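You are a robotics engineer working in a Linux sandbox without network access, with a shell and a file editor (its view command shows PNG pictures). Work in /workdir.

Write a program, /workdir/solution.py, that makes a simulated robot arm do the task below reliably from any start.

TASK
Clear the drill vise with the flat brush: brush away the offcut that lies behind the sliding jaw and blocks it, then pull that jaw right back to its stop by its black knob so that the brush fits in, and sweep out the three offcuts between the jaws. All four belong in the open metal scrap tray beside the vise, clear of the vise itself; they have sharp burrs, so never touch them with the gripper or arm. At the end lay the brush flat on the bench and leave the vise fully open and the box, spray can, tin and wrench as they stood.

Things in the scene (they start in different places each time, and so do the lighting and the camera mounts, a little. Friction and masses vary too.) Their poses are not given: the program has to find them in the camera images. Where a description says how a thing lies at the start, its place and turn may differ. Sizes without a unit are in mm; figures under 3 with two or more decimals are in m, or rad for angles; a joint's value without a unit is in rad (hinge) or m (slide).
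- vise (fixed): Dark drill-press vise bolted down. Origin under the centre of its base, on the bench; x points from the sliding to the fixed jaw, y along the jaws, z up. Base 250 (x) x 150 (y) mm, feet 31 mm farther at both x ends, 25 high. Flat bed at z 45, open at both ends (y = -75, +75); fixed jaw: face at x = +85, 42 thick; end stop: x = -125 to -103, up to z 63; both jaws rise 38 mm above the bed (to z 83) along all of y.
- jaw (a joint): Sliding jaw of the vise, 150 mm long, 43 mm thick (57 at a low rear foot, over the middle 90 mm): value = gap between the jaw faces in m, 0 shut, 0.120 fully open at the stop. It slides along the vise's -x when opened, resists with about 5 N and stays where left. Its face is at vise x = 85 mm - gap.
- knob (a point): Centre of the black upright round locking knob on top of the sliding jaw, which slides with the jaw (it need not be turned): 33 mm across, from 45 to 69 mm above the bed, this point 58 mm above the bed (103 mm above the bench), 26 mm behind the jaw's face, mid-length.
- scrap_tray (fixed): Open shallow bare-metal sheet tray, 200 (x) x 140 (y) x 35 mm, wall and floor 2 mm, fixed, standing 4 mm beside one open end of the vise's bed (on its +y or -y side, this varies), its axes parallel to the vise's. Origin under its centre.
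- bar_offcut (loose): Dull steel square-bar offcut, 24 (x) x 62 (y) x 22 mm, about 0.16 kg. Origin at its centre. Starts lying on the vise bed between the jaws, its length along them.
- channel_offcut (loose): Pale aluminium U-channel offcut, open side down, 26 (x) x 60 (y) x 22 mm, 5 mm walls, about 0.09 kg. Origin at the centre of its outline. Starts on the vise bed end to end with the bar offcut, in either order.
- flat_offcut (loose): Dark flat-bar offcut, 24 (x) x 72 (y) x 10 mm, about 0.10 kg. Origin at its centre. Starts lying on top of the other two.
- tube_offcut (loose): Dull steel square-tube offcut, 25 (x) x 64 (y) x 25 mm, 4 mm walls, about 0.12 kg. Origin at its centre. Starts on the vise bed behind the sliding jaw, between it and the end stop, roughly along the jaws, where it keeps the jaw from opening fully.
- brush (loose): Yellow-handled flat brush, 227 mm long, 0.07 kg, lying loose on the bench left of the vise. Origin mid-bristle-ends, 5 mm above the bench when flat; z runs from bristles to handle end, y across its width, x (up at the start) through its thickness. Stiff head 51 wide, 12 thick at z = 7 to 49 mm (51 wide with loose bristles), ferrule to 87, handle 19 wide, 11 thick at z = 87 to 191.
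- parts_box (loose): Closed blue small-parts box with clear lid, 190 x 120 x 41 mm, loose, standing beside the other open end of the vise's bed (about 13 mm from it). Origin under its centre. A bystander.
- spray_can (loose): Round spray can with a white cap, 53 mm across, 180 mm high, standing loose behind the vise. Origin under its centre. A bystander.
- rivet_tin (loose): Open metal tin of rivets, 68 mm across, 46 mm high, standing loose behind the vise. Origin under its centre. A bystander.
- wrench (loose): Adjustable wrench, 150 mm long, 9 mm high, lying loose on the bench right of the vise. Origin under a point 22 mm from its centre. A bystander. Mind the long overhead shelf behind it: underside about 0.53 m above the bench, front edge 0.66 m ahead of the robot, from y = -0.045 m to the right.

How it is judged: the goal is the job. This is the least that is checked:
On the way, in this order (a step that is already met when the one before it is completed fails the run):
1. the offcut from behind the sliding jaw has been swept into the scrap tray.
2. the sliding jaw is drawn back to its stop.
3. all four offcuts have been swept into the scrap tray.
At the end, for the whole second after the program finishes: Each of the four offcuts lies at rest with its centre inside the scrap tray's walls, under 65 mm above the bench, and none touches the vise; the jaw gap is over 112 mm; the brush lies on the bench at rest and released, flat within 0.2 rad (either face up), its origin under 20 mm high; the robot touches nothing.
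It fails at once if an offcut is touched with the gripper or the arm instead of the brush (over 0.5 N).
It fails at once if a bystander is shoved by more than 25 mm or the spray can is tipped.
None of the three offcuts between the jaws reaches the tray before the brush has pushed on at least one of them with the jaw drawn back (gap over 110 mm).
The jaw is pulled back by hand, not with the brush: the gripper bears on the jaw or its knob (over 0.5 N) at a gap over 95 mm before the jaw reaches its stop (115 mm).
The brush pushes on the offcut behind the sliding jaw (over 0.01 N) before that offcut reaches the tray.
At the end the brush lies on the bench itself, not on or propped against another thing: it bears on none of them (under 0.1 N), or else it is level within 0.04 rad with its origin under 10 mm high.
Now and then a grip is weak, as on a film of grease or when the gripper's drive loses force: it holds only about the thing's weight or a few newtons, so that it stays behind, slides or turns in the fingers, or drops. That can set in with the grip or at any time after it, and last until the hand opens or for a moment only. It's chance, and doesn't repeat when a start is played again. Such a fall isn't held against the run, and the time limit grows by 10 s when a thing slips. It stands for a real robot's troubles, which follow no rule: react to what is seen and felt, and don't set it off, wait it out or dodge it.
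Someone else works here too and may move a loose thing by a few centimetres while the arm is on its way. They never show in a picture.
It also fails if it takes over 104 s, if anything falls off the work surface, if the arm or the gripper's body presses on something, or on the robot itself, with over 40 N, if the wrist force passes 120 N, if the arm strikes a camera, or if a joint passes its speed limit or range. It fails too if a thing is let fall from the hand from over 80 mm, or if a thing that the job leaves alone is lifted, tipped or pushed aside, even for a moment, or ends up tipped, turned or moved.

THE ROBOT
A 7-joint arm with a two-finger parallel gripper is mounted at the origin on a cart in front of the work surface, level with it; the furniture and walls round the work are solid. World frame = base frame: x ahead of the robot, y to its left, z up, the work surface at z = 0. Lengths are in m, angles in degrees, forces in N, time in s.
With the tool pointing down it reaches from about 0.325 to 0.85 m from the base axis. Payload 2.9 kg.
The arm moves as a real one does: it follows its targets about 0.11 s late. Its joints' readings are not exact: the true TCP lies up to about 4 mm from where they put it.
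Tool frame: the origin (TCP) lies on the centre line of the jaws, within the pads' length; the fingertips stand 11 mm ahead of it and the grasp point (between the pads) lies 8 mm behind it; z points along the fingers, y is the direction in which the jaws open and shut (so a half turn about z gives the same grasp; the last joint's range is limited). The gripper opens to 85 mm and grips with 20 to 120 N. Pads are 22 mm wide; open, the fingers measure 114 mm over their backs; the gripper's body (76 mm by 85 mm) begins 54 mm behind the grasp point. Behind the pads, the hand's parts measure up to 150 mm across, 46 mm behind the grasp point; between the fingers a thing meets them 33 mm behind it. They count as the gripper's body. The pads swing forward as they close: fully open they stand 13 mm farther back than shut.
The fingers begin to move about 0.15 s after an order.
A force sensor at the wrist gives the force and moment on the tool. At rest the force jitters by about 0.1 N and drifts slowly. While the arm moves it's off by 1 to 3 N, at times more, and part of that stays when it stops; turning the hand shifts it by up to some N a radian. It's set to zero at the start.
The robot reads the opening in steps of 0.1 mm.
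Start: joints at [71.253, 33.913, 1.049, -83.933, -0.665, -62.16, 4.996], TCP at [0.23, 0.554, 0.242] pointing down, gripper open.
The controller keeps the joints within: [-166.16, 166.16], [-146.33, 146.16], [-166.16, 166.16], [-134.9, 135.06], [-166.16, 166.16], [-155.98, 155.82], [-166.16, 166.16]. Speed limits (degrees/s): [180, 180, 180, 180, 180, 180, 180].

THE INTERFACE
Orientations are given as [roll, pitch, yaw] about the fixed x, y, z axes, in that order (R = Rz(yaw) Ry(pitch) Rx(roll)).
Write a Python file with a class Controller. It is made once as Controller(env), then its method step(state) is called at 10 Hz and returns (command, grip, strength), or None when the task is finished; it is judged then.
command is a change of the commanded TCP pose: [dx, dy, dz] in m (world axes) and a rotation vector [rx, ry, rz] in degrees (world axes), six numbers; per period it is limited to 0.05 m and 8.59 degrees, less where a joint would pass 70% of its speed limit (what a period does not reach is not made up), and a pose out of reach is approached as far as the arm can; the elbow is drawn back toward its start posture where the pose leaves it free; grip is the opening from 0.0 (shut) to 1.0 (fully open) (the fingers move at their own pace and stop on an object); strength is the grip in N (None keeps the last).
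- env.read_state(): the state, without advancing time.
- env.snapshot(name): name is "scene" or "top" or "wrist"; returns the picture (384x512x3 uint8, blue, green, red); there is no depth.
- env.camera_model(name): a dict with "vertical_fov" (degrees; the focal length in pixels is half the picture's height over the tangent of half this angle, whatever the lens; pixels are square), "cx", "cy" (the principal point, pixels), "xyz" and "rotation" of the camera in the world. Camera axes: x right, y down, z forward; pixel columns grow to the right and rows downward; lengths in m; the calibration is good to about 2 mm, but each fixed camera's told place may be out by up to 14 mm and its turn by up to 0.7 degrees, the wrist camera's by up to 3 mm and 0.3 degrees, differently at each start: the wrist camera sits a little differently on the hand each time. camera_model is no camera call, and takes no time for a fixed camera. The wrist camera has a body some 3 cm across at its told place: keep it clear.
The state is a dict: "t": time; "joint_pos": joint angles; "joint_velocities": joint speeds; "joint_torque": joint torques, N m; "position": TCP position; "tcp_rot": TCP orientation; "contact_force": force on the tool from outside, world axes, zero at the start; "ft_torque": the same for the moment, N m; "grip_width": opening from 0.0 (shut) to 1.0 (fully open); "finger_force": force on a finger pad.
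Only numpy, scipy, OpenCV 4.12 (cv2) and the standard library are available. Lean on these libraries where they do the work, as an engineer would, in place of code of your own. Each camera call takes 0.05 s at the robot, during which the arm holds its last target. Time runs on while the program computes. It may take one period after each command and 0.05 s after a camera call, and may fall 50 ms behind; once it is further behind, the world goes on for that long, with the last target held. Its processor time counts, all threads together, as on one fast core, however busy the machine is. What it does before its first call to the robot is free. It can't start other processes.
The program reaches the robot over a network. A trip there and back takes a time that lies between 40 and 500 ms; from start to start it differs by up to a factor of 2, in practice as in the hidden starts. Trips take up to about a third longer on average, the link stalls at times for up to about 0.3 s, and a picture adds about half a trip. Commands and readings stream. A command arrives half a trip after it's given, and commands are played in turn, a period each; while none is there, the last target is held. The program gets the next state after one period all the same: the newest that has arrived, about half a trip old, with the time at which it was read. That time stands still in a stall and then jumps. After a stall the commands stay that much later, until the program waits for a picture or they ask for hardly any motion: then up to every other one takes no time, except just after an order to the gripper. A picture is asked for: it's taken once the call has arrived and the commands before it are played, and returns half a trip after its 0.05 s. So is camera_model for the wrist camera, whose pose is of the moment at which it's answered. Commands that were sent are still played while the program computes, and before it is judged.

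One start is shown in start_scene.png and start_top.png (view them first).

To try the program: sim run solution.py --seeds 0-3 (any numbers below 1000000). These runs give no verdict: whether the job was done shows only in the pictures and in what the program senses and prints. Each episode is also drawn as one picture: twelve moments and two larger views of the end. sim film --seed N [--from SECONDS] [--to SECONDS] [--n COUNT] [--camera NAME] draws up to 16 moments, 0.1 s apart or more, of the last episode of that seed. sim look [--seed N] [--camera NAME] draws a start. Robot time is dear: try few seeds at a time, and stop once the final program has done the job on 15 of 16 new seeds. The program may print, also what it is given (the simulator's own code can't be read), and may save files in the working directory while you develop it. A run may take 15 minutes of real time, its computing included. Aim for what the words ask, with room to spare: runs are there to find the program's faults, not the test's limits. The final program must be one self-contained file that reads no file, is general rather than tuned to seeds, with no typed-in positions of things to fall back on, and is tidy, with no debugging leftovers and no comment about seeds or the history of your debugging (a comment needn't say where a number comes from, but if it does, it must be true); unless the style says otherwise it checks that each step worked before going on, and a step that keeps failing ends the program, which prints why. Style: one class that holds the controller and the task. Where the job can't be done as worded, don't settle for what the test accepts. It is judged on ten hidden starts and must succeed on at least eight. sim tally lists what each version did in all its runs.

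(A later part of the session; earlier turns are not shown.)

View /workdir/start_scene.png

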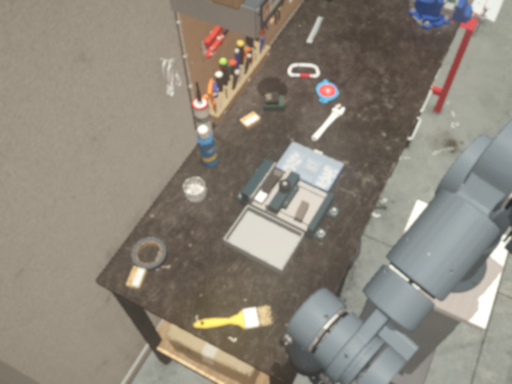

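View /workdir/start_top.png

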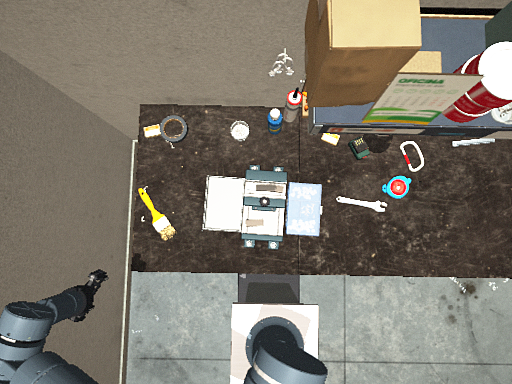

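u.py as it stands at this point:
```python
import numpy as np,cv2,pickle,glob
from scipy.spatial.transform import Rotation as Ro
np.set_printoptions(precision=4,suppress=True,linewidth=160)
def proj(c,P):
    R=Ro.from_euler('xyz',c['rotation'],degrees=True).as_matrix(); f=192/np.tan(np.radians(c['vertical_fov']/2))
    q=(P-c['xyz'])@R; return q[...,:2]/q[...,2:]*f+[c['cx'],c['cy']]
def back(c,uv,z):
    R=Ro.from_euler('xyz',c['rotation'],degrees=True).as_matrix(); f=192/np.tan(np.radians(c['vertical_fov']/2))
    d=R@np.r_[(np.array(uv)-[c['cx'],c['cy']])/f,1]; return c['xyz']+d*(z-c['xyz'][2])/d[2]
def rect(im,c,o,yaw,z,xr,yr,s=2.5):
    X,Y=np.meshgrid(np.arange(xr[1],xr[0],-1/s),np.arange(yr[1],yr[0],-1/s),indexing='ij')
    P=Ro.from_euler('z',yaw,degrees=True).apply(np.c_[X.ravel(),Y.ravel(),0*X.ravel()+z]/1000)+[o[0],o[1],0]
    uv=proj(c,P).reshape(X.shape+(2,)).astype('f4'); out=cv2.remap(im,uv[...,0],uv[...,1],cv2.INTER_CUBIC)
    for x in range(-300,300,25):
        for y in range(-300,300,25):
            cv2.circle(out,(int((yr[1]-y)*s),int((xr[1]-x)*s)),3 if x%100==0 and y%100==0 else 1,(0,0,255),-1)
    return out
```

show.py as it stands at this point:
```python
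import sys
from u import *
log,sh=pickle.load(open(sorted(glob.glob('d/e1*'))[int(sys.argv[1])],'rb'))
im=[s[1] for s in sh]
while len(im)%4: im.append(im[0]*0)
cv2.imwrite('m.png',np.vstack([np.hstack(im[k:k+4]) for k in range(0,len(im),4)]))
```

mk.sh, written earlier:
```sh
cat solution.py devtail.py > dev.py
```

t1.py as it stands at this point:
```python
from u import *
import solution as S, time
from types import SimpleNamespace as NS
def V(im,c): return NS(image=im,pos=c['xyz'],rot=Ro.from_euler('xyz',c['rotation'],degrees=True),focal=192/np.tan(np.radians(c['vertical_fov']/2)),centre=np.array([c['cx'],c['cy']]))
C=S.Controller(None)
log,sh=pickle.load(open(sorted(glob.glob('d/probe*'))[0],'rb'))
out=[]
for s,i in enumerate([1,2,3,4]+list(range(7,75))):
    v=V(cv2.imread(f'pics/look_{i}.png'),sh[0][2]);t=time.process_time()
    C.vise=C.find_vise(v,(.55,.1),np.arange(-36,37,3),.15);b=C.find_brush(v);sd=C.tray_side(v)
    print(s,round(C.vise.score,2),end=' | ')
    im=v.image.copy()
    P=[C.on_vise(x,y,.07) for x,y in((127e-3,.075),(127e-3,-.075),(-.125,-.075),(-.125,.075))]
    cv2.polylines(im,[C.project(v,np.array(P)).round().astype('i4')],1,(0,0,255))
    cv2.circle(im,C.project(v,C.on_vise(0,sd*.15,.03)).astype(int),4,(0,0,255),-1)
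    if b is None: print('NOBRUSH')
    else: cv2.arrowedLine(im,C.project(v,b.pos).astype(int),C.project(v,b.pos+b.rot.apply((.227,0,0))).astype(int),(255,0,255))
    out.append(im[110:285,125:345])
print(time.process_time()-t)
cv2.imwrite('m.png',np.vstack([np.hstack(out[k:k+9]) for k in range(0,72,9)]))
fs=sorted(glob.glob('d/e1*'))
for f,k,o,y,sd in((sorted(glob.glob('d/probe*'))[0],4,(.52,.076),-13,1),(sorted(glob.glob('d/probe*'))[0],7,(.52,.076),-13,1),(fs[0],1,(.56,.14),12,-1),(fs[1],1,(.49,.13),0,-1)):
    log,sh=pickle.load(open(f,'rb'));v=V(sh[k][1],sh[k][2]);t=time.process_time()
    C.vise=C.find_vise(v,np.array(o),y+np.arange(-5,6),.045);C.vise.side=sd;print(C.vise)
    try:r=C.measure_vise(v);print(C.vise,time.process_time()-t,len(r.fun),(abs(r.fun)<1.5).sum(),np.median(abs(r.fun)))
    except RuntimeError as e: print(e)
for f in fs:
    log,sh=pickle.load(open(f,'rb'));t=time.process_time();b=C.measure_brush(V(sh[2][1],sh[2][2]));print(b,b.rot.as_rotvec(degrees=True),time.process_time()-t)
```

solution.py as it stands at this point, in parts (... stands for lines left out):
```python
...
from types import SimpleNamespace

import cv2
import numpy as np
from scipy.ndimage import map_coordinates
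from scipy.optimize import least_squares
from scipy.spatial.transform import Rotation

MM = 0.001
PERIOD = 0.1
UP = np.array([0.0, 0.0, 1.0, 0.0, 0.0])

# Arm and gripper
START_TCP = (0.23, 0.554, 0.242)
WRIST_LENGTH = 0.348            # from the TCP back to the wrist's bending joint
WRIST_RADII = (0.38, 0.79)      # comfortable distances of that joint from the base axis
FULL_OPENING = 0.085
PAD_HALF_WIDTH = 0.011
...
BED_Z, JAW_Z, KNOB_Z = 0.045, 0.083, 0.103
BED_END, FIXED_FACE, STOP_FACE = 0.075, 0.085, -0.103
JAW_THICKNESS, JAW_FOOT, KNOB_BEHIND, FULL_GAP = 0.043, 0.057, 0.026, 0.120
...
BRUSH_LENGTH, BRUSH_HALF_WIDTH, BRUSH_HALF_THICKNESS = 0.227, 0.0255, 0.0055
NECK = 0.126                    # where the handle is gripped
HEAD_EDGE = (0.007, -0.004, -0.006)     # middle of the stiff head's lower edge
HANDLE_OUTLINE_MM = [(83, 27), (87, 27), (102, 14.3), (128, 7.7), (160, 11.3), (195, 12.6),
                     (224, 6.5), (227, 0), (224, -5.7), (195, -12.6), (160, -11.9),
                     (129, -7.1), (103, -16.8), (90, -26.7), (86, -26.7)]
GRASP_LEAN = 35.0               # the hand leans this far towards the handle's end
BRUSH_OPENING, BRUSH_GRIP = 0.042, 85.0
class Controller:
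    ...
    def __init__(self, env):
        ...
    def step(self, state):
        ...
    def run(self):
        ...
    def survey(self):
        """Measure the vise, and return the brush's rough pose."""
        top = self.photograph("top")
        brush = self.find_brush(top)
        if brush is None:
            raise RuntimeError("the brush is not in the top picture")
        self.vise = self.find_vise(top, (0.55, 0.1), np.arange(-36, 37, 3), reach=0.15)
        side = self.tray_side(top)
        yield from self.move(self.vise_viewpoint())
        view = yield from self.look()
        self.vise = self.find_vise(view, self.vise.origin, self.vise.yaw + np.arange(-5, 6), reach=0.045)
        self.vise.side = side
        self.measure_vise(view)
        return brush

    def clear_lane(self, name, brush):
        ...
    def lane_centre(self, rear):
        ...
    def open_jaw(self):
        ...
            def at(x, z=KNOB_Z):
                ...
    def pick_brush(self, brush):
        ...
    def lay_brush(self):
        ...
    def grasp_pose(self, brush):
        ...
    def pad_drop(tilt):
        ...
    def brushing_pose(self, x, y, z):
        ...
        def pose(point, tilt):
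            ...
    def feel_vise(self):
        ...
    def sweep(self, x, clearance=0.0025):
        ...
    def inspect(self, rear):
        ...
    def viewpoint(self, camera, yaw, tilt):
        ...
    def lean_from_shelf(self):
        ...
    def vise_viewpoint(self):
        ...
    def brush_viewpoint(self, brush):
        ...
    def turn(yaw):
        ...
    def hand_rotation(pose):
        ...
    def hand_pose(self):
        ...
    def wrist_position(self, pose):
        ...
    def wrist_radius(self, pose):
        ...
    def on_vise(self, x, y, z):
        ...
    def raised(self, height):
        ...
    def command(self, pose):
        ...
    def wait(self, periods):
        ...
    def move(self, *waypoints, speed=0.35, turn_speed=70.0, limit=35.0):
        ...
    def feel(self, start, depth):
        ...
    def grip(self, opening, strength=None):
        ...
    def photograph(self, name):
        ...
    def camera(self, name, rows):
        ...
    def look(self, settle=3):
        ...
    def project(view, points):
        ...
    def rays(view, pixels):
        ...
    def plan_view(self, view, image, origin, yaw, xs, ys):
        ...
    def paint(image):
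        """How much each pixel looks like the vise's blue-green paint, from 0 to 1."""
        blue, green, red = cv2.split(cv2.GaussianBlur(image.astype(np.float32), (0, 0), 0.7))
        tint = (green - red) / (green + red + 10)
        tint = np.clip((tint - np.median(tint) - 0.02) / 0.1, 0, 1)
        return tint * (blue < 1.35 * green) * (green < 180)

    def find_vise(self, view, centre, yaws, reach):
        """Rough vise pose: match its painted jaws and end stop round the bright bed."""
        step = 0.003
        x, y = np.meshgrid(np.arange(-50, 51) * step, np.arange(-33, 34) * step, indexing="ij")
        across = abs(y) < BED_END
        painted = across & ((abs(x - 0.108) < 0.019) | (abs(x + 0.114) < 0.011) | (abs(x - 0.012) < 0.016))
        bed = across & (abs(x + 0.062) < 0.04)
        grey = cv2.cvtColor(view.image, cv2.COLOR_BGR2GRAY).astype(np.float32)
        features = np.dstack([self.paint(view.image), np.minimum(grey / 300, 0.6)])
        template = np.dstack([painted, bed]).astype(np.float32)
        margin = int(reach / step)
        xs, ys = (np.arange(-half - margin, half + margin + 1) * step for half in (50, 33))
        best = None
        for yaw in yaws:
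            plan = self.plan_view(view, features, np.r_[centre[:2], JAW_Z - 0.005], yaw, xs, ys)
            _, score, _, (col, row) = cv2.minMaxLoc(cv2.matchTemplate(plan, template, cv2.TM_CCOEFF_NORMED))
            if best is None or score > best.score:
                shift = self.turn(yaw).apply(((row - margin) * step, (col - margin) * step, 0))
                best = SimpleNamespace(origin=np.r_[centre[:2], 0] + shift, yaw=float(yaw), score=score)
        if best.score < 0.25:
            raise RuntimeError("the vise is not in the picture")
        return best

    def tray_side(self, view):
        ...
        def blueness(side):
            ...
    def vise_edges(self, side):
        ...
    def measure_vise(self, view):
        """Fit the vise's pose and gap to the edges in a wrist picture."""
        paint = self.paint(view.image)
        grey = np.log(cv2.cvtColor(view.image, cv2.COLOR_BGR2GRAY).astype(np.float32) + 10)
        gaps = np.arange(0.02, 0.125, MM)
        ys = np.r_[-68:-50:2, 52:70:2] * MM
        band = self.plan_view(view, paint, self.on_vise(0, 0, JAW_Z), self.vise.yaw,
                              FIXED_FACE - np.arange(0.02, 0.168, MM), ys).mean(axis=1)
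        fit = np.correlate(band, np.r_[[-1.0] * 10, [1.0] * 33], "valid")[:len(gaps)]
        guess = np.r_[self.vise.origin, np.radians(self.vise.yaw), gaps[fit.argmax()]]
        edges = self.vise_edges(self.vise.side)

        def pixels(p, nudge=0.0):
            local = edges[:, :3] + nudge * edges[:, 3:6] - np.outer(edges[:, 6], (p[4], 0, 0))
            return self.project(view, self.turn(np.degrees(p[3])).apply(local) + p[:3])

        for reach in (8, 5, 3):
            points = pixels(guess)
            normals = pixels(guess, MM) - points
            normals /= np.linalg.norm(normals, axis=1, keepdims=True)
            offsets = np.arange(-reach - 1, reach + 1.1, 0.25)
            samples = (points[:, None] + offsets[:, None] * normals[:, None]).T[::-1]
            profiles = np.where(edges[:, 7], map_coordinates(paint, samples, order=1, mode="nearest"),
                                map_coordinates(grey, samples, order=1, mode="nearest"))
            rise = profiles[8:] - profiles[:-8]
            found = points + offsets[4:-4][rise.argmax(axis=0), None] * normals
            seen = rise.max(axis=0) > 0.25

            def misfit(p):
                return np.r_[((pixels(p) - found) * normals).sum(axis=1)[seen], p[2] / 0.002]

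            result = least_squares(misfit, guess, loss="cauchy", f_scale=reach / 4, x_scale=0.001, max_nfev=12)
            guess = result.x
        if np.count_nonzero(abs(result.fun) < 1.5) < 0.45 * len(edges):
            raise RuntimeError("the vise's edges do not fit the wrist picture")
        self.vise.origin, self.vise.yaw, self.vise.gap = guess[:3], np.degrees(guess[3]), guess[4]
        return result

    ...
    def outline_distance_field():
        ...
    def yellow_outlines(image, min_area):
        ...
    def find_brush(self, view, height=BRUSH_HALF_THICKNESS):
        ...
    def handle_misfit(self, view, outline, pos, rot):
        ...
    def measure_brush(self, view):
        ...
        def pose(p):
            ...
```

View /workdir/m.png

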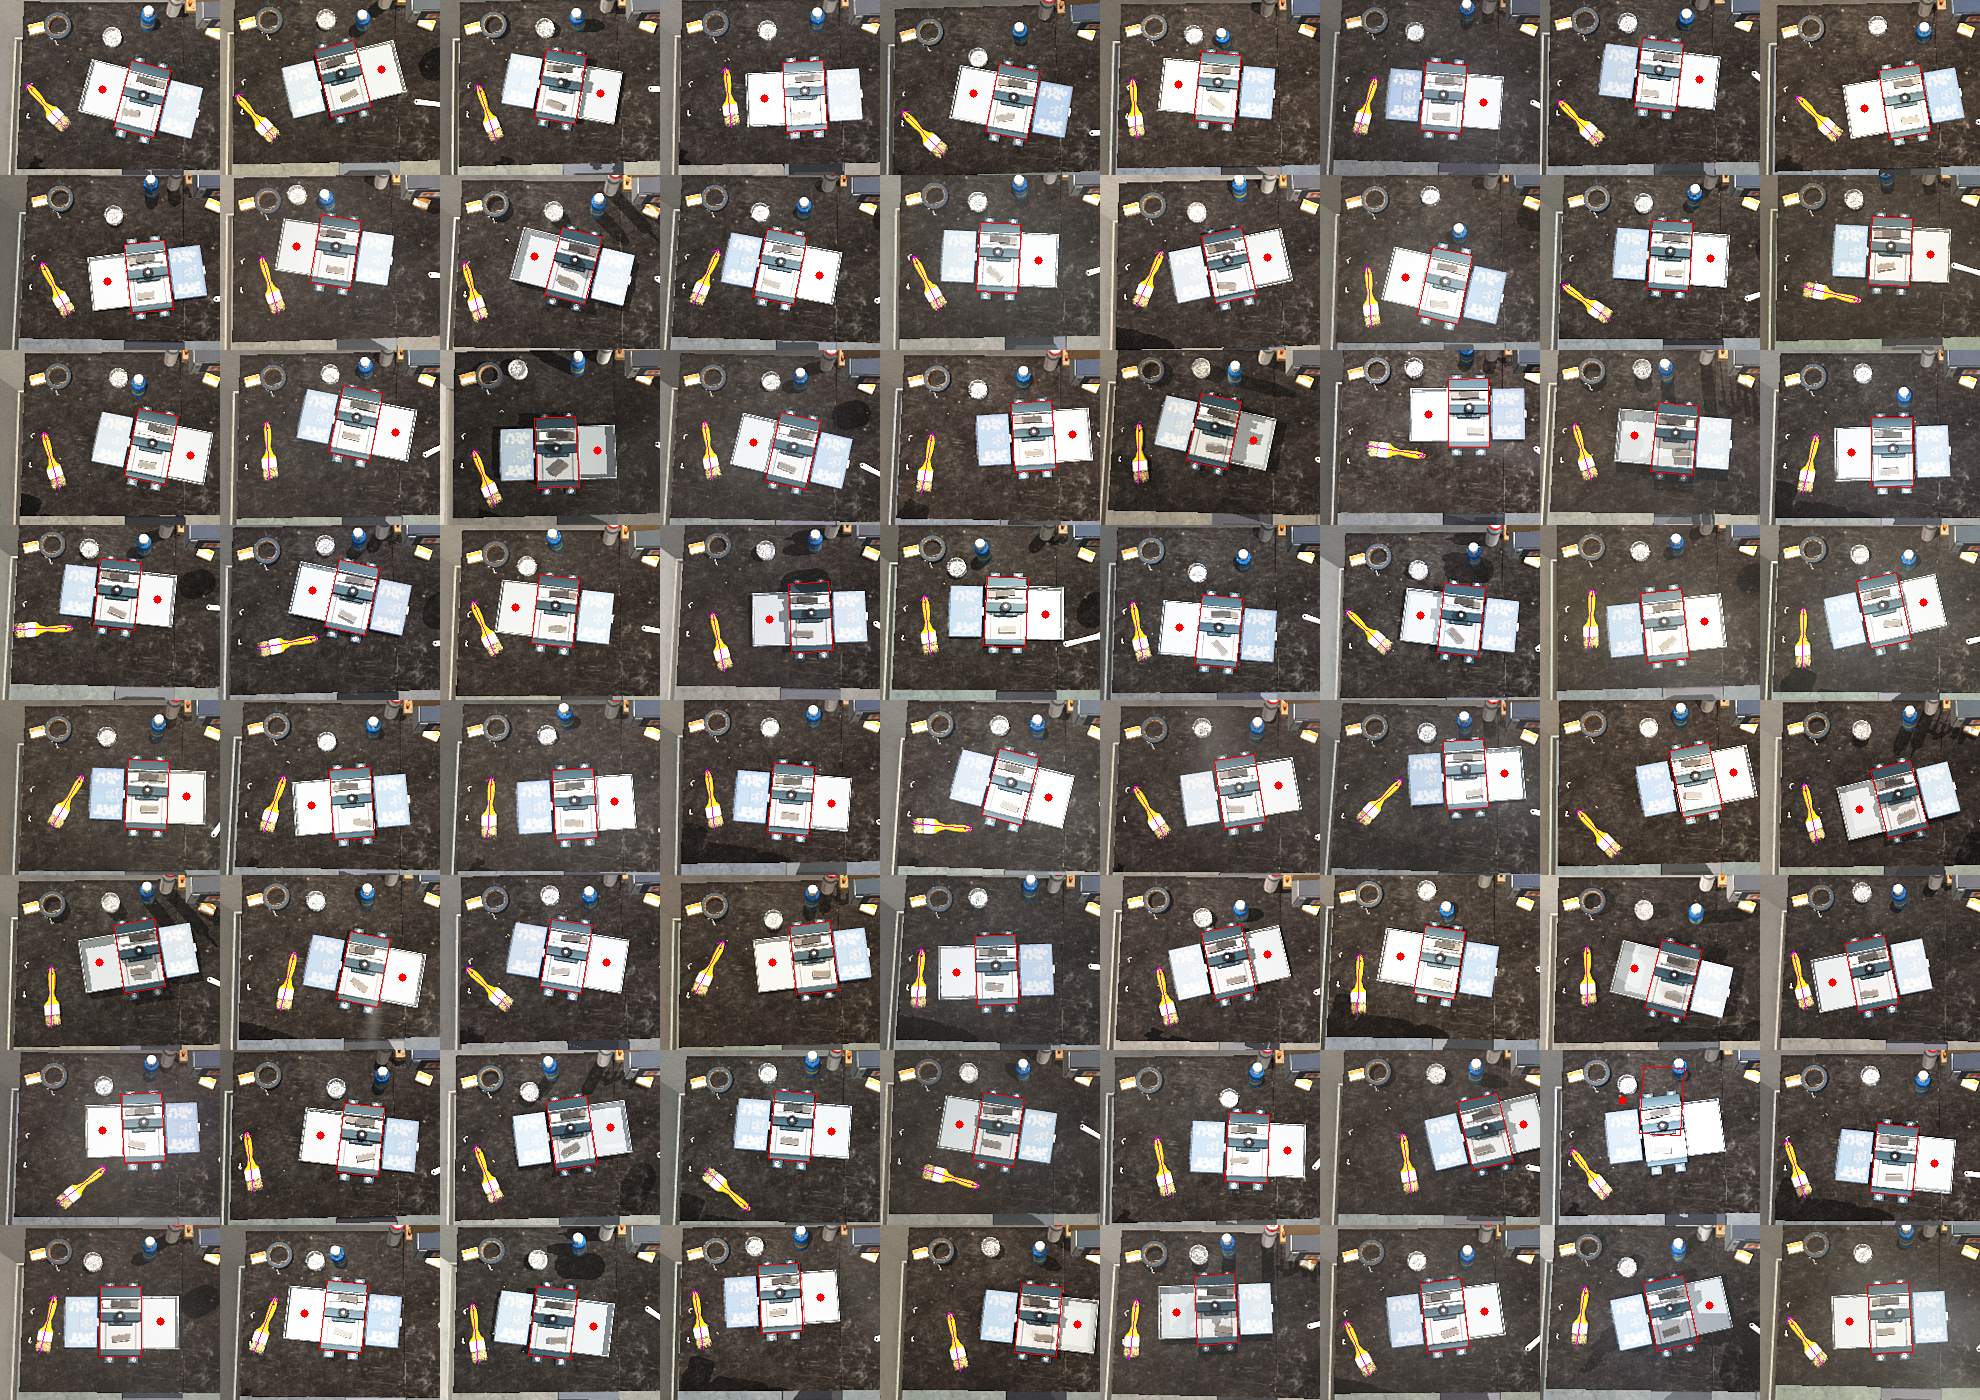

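```bash
cd /workdir; python3 - <<'E'
s=open('solution.py').read()
a=s.index('        step = 0.003\n        x, y = np.meshgrid(np.arange(-50');b=s.index('        best = None\n        for yaw in yaws')
s=s[:a]+'''        step, halves = 0.004, (40, 58)
        x, y = np.meshgrid(*(np.arange(-half, half + 1) * step for half in halves), indexing="ij")
        across = abs(y) < BED_END
        painted = across & ((abs(x - 0.108) < 0.019) | (abs(x + 0.114) < 0.011) | (abs(x - 0.012) < 0.016))
        bright = (abs(x) < 0.098) & (abs(y) < 0.208) & ~painted
        grey = cv2.cvtColor(view.image, cv2.COLOR_BGR2GRAY).astype(np.float32)
        features = np.dstack([self.paint(view.image), np.minimum(grey / 250, 0.7)])
        template = np.dstack([painted, 0.5 * bright]).astype(np.float32)
        margin = int(reach / step)
        xs, ys = (np.arange(-half - margin, half + margin + 1) * step for half in halves)
'''+s[b:]
s=s.replace("end stop round the bright bed.","end stop amid the bright bed, tray and box.")
s=s.replace("(green < 180)","(red < 165)").replace("MM = 0.001\n","cv2.setNumThreads(1)\n\nMM = 0.001\n",1)
s=s.replace("= guess[:3], np.degrees(guess[3]), guess[4]","= np.r_[guess[:2], 0], np.degrees(guess[3]), guess[4]")
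s=s.replace("np.arange(-36, 37, 3), reach=0.15","np.arange(-32, 33, 4), reach=0.15").replace("self.vise.yaw + np.arange(-5, 6)","self.vise.yaw + np.arange(-4.5, 5, 1.5)")
open('solution.py','w').write(s)
E
sed -i 's/np.arange(-36,37,3)/np.arange(-32,33,4)/' t1.py; python3 t1.py | cut -c1-1000 | head -9; sh mk.sh; sim run dev.py --seeds 0-1
cat > show.py <<'E'
import sys
from u import *
f=sorted(glob.glob('d/run*'))[int(sys.argv[1])]
log,vs=pickle.load(open(f,'rb'))
im=[]
for v in vs:
    i=v['view'].image.copy();cv2.putText(i,'%.1f %s'%(v['state']['t'],v['tag']),(3,14),0,.5,(0,0,255),1);im.append(i)
n=5 if len(im)<=25 else 7
while len(im)%n: im.append(im[0]*0)
m=np.vstack([np.hstack(im[k:k+n]) for k in range(0,len(im),n)])
cv2.imwrite(sys.argv[2] if len(sys.argv)>2 else 'm.png',cv2.resize(m,None,fx=2000/m.shape[1],fy=2000/m.shape[1],interpolation=cv2.INTER_AREA))
E
python3 show.py -2; python3 show.py -1 m2.png
```

View /workdir/m.png

View /workdir/m2.png

```text
0 0.8 | 1 0.78 | 2 0.8 | 3 0.78 | 4 0.78 | 5 0.78 | 6 0.8 | 7 0.77 | 8 0.77 | 9 0.79 | 10 0.8 | 11 0.79 | 12 0.79 | 13 0.79 | 14 0.8 | 15 0.77 | 16 0.8 | 17 0.77 | 18 0.83 | 19 0.81 | 20 0.78 | 21 0.83 | 22 0.81 | 23 0.8 | 24 0.73 | 25 0.84 | 26 0.8 | 27 0.76 | 28 0.78 | 29 0.79 | 30 0.81 | 31 0.66 | 32 0.82 | 33 0.81 | 34 0.79 | 35 0.78 | 36 0.81 | 37 0.82 | 38 0.79 | 39 0.81 | 40 0.75 | 41 0.82 | 42 0.76 | 43 0.79 | 44 0.81 | 45 0.8 | 46 0.79 | 47 0.77 | 48 0.78 | 49 0.82 | 50 0.79 | 51 0.77 | 52 0.83 | 53 0.83 | 54 0.76 | 55 0.77 | 56 0.81 | 57 0.81 | 58 0.82 | 59 0.82 | 60 0.79 | 61 0.64 | 62 0.82 | 63 0.83 | 64 0.76 | 65 0.8 | 66 0.81 | 67 0.81 | 68 0.82 | 69 0.82 | 70 0.83 | 71 0.83 | 0.40559686299999953
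namespace(origin=array([0.5161, 0.077 , 0.    ]), yaw=-14.0, score=0.6749382019042969, side=1)
namespace(origin=array([0.5155, 0.0785, 0.    ]), yaw=np.float64(-13.904099972208728), score=0.6749382019042969, side=1, gap=np.float64(0.046998189637637675)) 0.2555005310000027 141 132 0.2528953632857631
namespace(origin=array([0.52 , 0.076, 0.   ]), yaw=-13.0, score=0.6809999346733093, side=1)
namespace(origin=array([0.5178, 0.0776, 0.    ]), yaw=np.float64(-13.938030689734076), score=0.6809999346733093, side=1, gap=np.float64(0.04715932151930366)) 0.22348384099999663 147 140 0.24747836176089466
namespace(origin=array([0.5705, 0.1301, 0.    ]), yaw=13.0, score=0.6011501550674438, side=-1)
namespace(origin=array([0.5642, 0.1254, 0.    ]), yaw=np.float64(12.871905357181896), score=0.6011501550674438, side=-1, gap=np.float64(0.041995107481559324)) 0.23842493600000125 121 103 0.26413948748639077
namespace(origin=array([0.4938, 0.1421, 0.    ]), yaw=1.0, score=0.7111168503761292, side=-1)
namespace(origin=array([0.4909, 0.1429, 0.    ]), yaw=np.float64(0.7603664233377765), score=0.7111168503761292, side=-1, gap=np.float64(0.04361208119896723)) 0.22831747000000036 164 158 0.2842551555900721
seed 0: ran (65.18 s, 0.23 s of it while the program computed)
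  peaks (forces smoothed over 0.04 s; joint_speed as a share of its limit): {'wrist_N': 46.54, 'joint_speed': 0.56}
  printed:
      3.1-  3.1  measure_vise: origin=[0.5163 0.0782 0.    ] yaw=-13.8582 score=0.7322 side=1 gap=0.0472
      0.0-  3.1 survey: pos=[0.4178 0.3593 0.0055] rot=[42.5  0.   0. ]
      5.3-  5.3   measure_brush: pos=[0.4029 0.3569 0.0055] rot=[42.9  0.   0. ] misfit=0.4672
      3.1- 11.0  pick_brush: (None, np.float64(-0.00035573415086212826), 16.1)
     11.0- 17.3  feel_vise: (None, np.float64(-0.0029))
     17.3- 22.8  sweep: None
     22.8- 24.4  inspect: None
     24.4- 29.6  lay_brush: None
      3.1- 29.6 clear_lane: None
     32.4- 32.4  measure_vise: origin=[0.5142 0.0772 0.    ] yaw=-13.9123 score=0.7322 side=1 gap=0.0472
     38.7- 38.7  measure_vise: origin=[0.5169 0.0773 0.    ] yaw=-13.9168 score=0.7322 side=1 gap=0.1197
     29.6- 38.7 open_jaw: None
     40.8- 40.8   measure_brush: pos=[0.4027 0.3601 0.0055] rot=[41.7  0.   0. ] misfit=0.4223
     38.7- 45.2  pick_brush: (None, np.float64(-0.00035573415086212826), 15.5)
     45.2- 51.5  feel_vise: (None, np.float64(-0.0026))
     51.5- 57.1  sweep: None
     57.1- 58.7  inspect: None
     58.7- 63.7  lay_brush: None
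     38.7- 63.7 clear_lane: None
    Done: the offcuts are in the tray, the vise is open, the brush is on the bench.
seed 1: ran (60.93 s, 0.23 s of it while the program computed)
  peaks (forces smoothed over 0.04 s; joint_speed as a share of its limit): {'wrist_N': 50.14, 'joint_speed': 0.43}
  printed:
      2.8-  2.8  measure_vise: origin=[0.5652 0.1254 0.    ] yaw=13.1727 score=0.7292 side=-1 gap=0.0422
      0.0-  2.8 survey: pos=[0.3366 0.3957 0.0055] rot=[40.3  0.   0. ]
      4.9-  4.9   measure_brush: pos=[0.3414 0.3794 0.0055] rot=[40.9  0.   0. ] misfit=0.439
      2.8- 10.1  pick_brush: (None, np.float64(-0.0005199061200507511), 16.1)
     10.1- 15.7  feel_vise: (None, np.float64(-0.0021))
     15.7- 21.2  sweep: None
     21.2- 22.7  inspect: None
     22.7- 27.3  lay_brush: None
      2.8- 27.3 clear_lane: None
     30.0- 30.0  measure_vise: origin=[0.5629 0.1245 0.    ] yaw=12.9326 score=0.7292 side=-1 gap=0.042
     35.8- 35.8  measure_vise: origin=[0.5643 0.1261 0.    ] yaw=12.8766 score=0.7292 side=-1 gap=0.1195
     27.3- 35.8 open_jaw: None
     37.8- 37.8   measure_brush: pos=[0.3389 0.3844 0.0055] rot=[39.6  0.   0. ] misfit=0.4682
     35.8- 42.0  pick_brush: (None, np.float64(-0.0005199061200507511), 16.0)
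     42.0- 47.6  feel_vise: (None, np.float64(-0.0023))
     47.6- 53.2  sweep: None
     53.2- 54.9  inspect: None
     54.9- 59.5  lay_brush: None
     35.8- 59.5 clear_lane: None
    Done: the offcuts are in the tray, the vise is open, the brush is on the bench.
seed 0 drawn, picture: /workdir/pics/film_5_0.png
seed 1 drawn, picture: /workdir/pics/film_5_1.png
2 run
```

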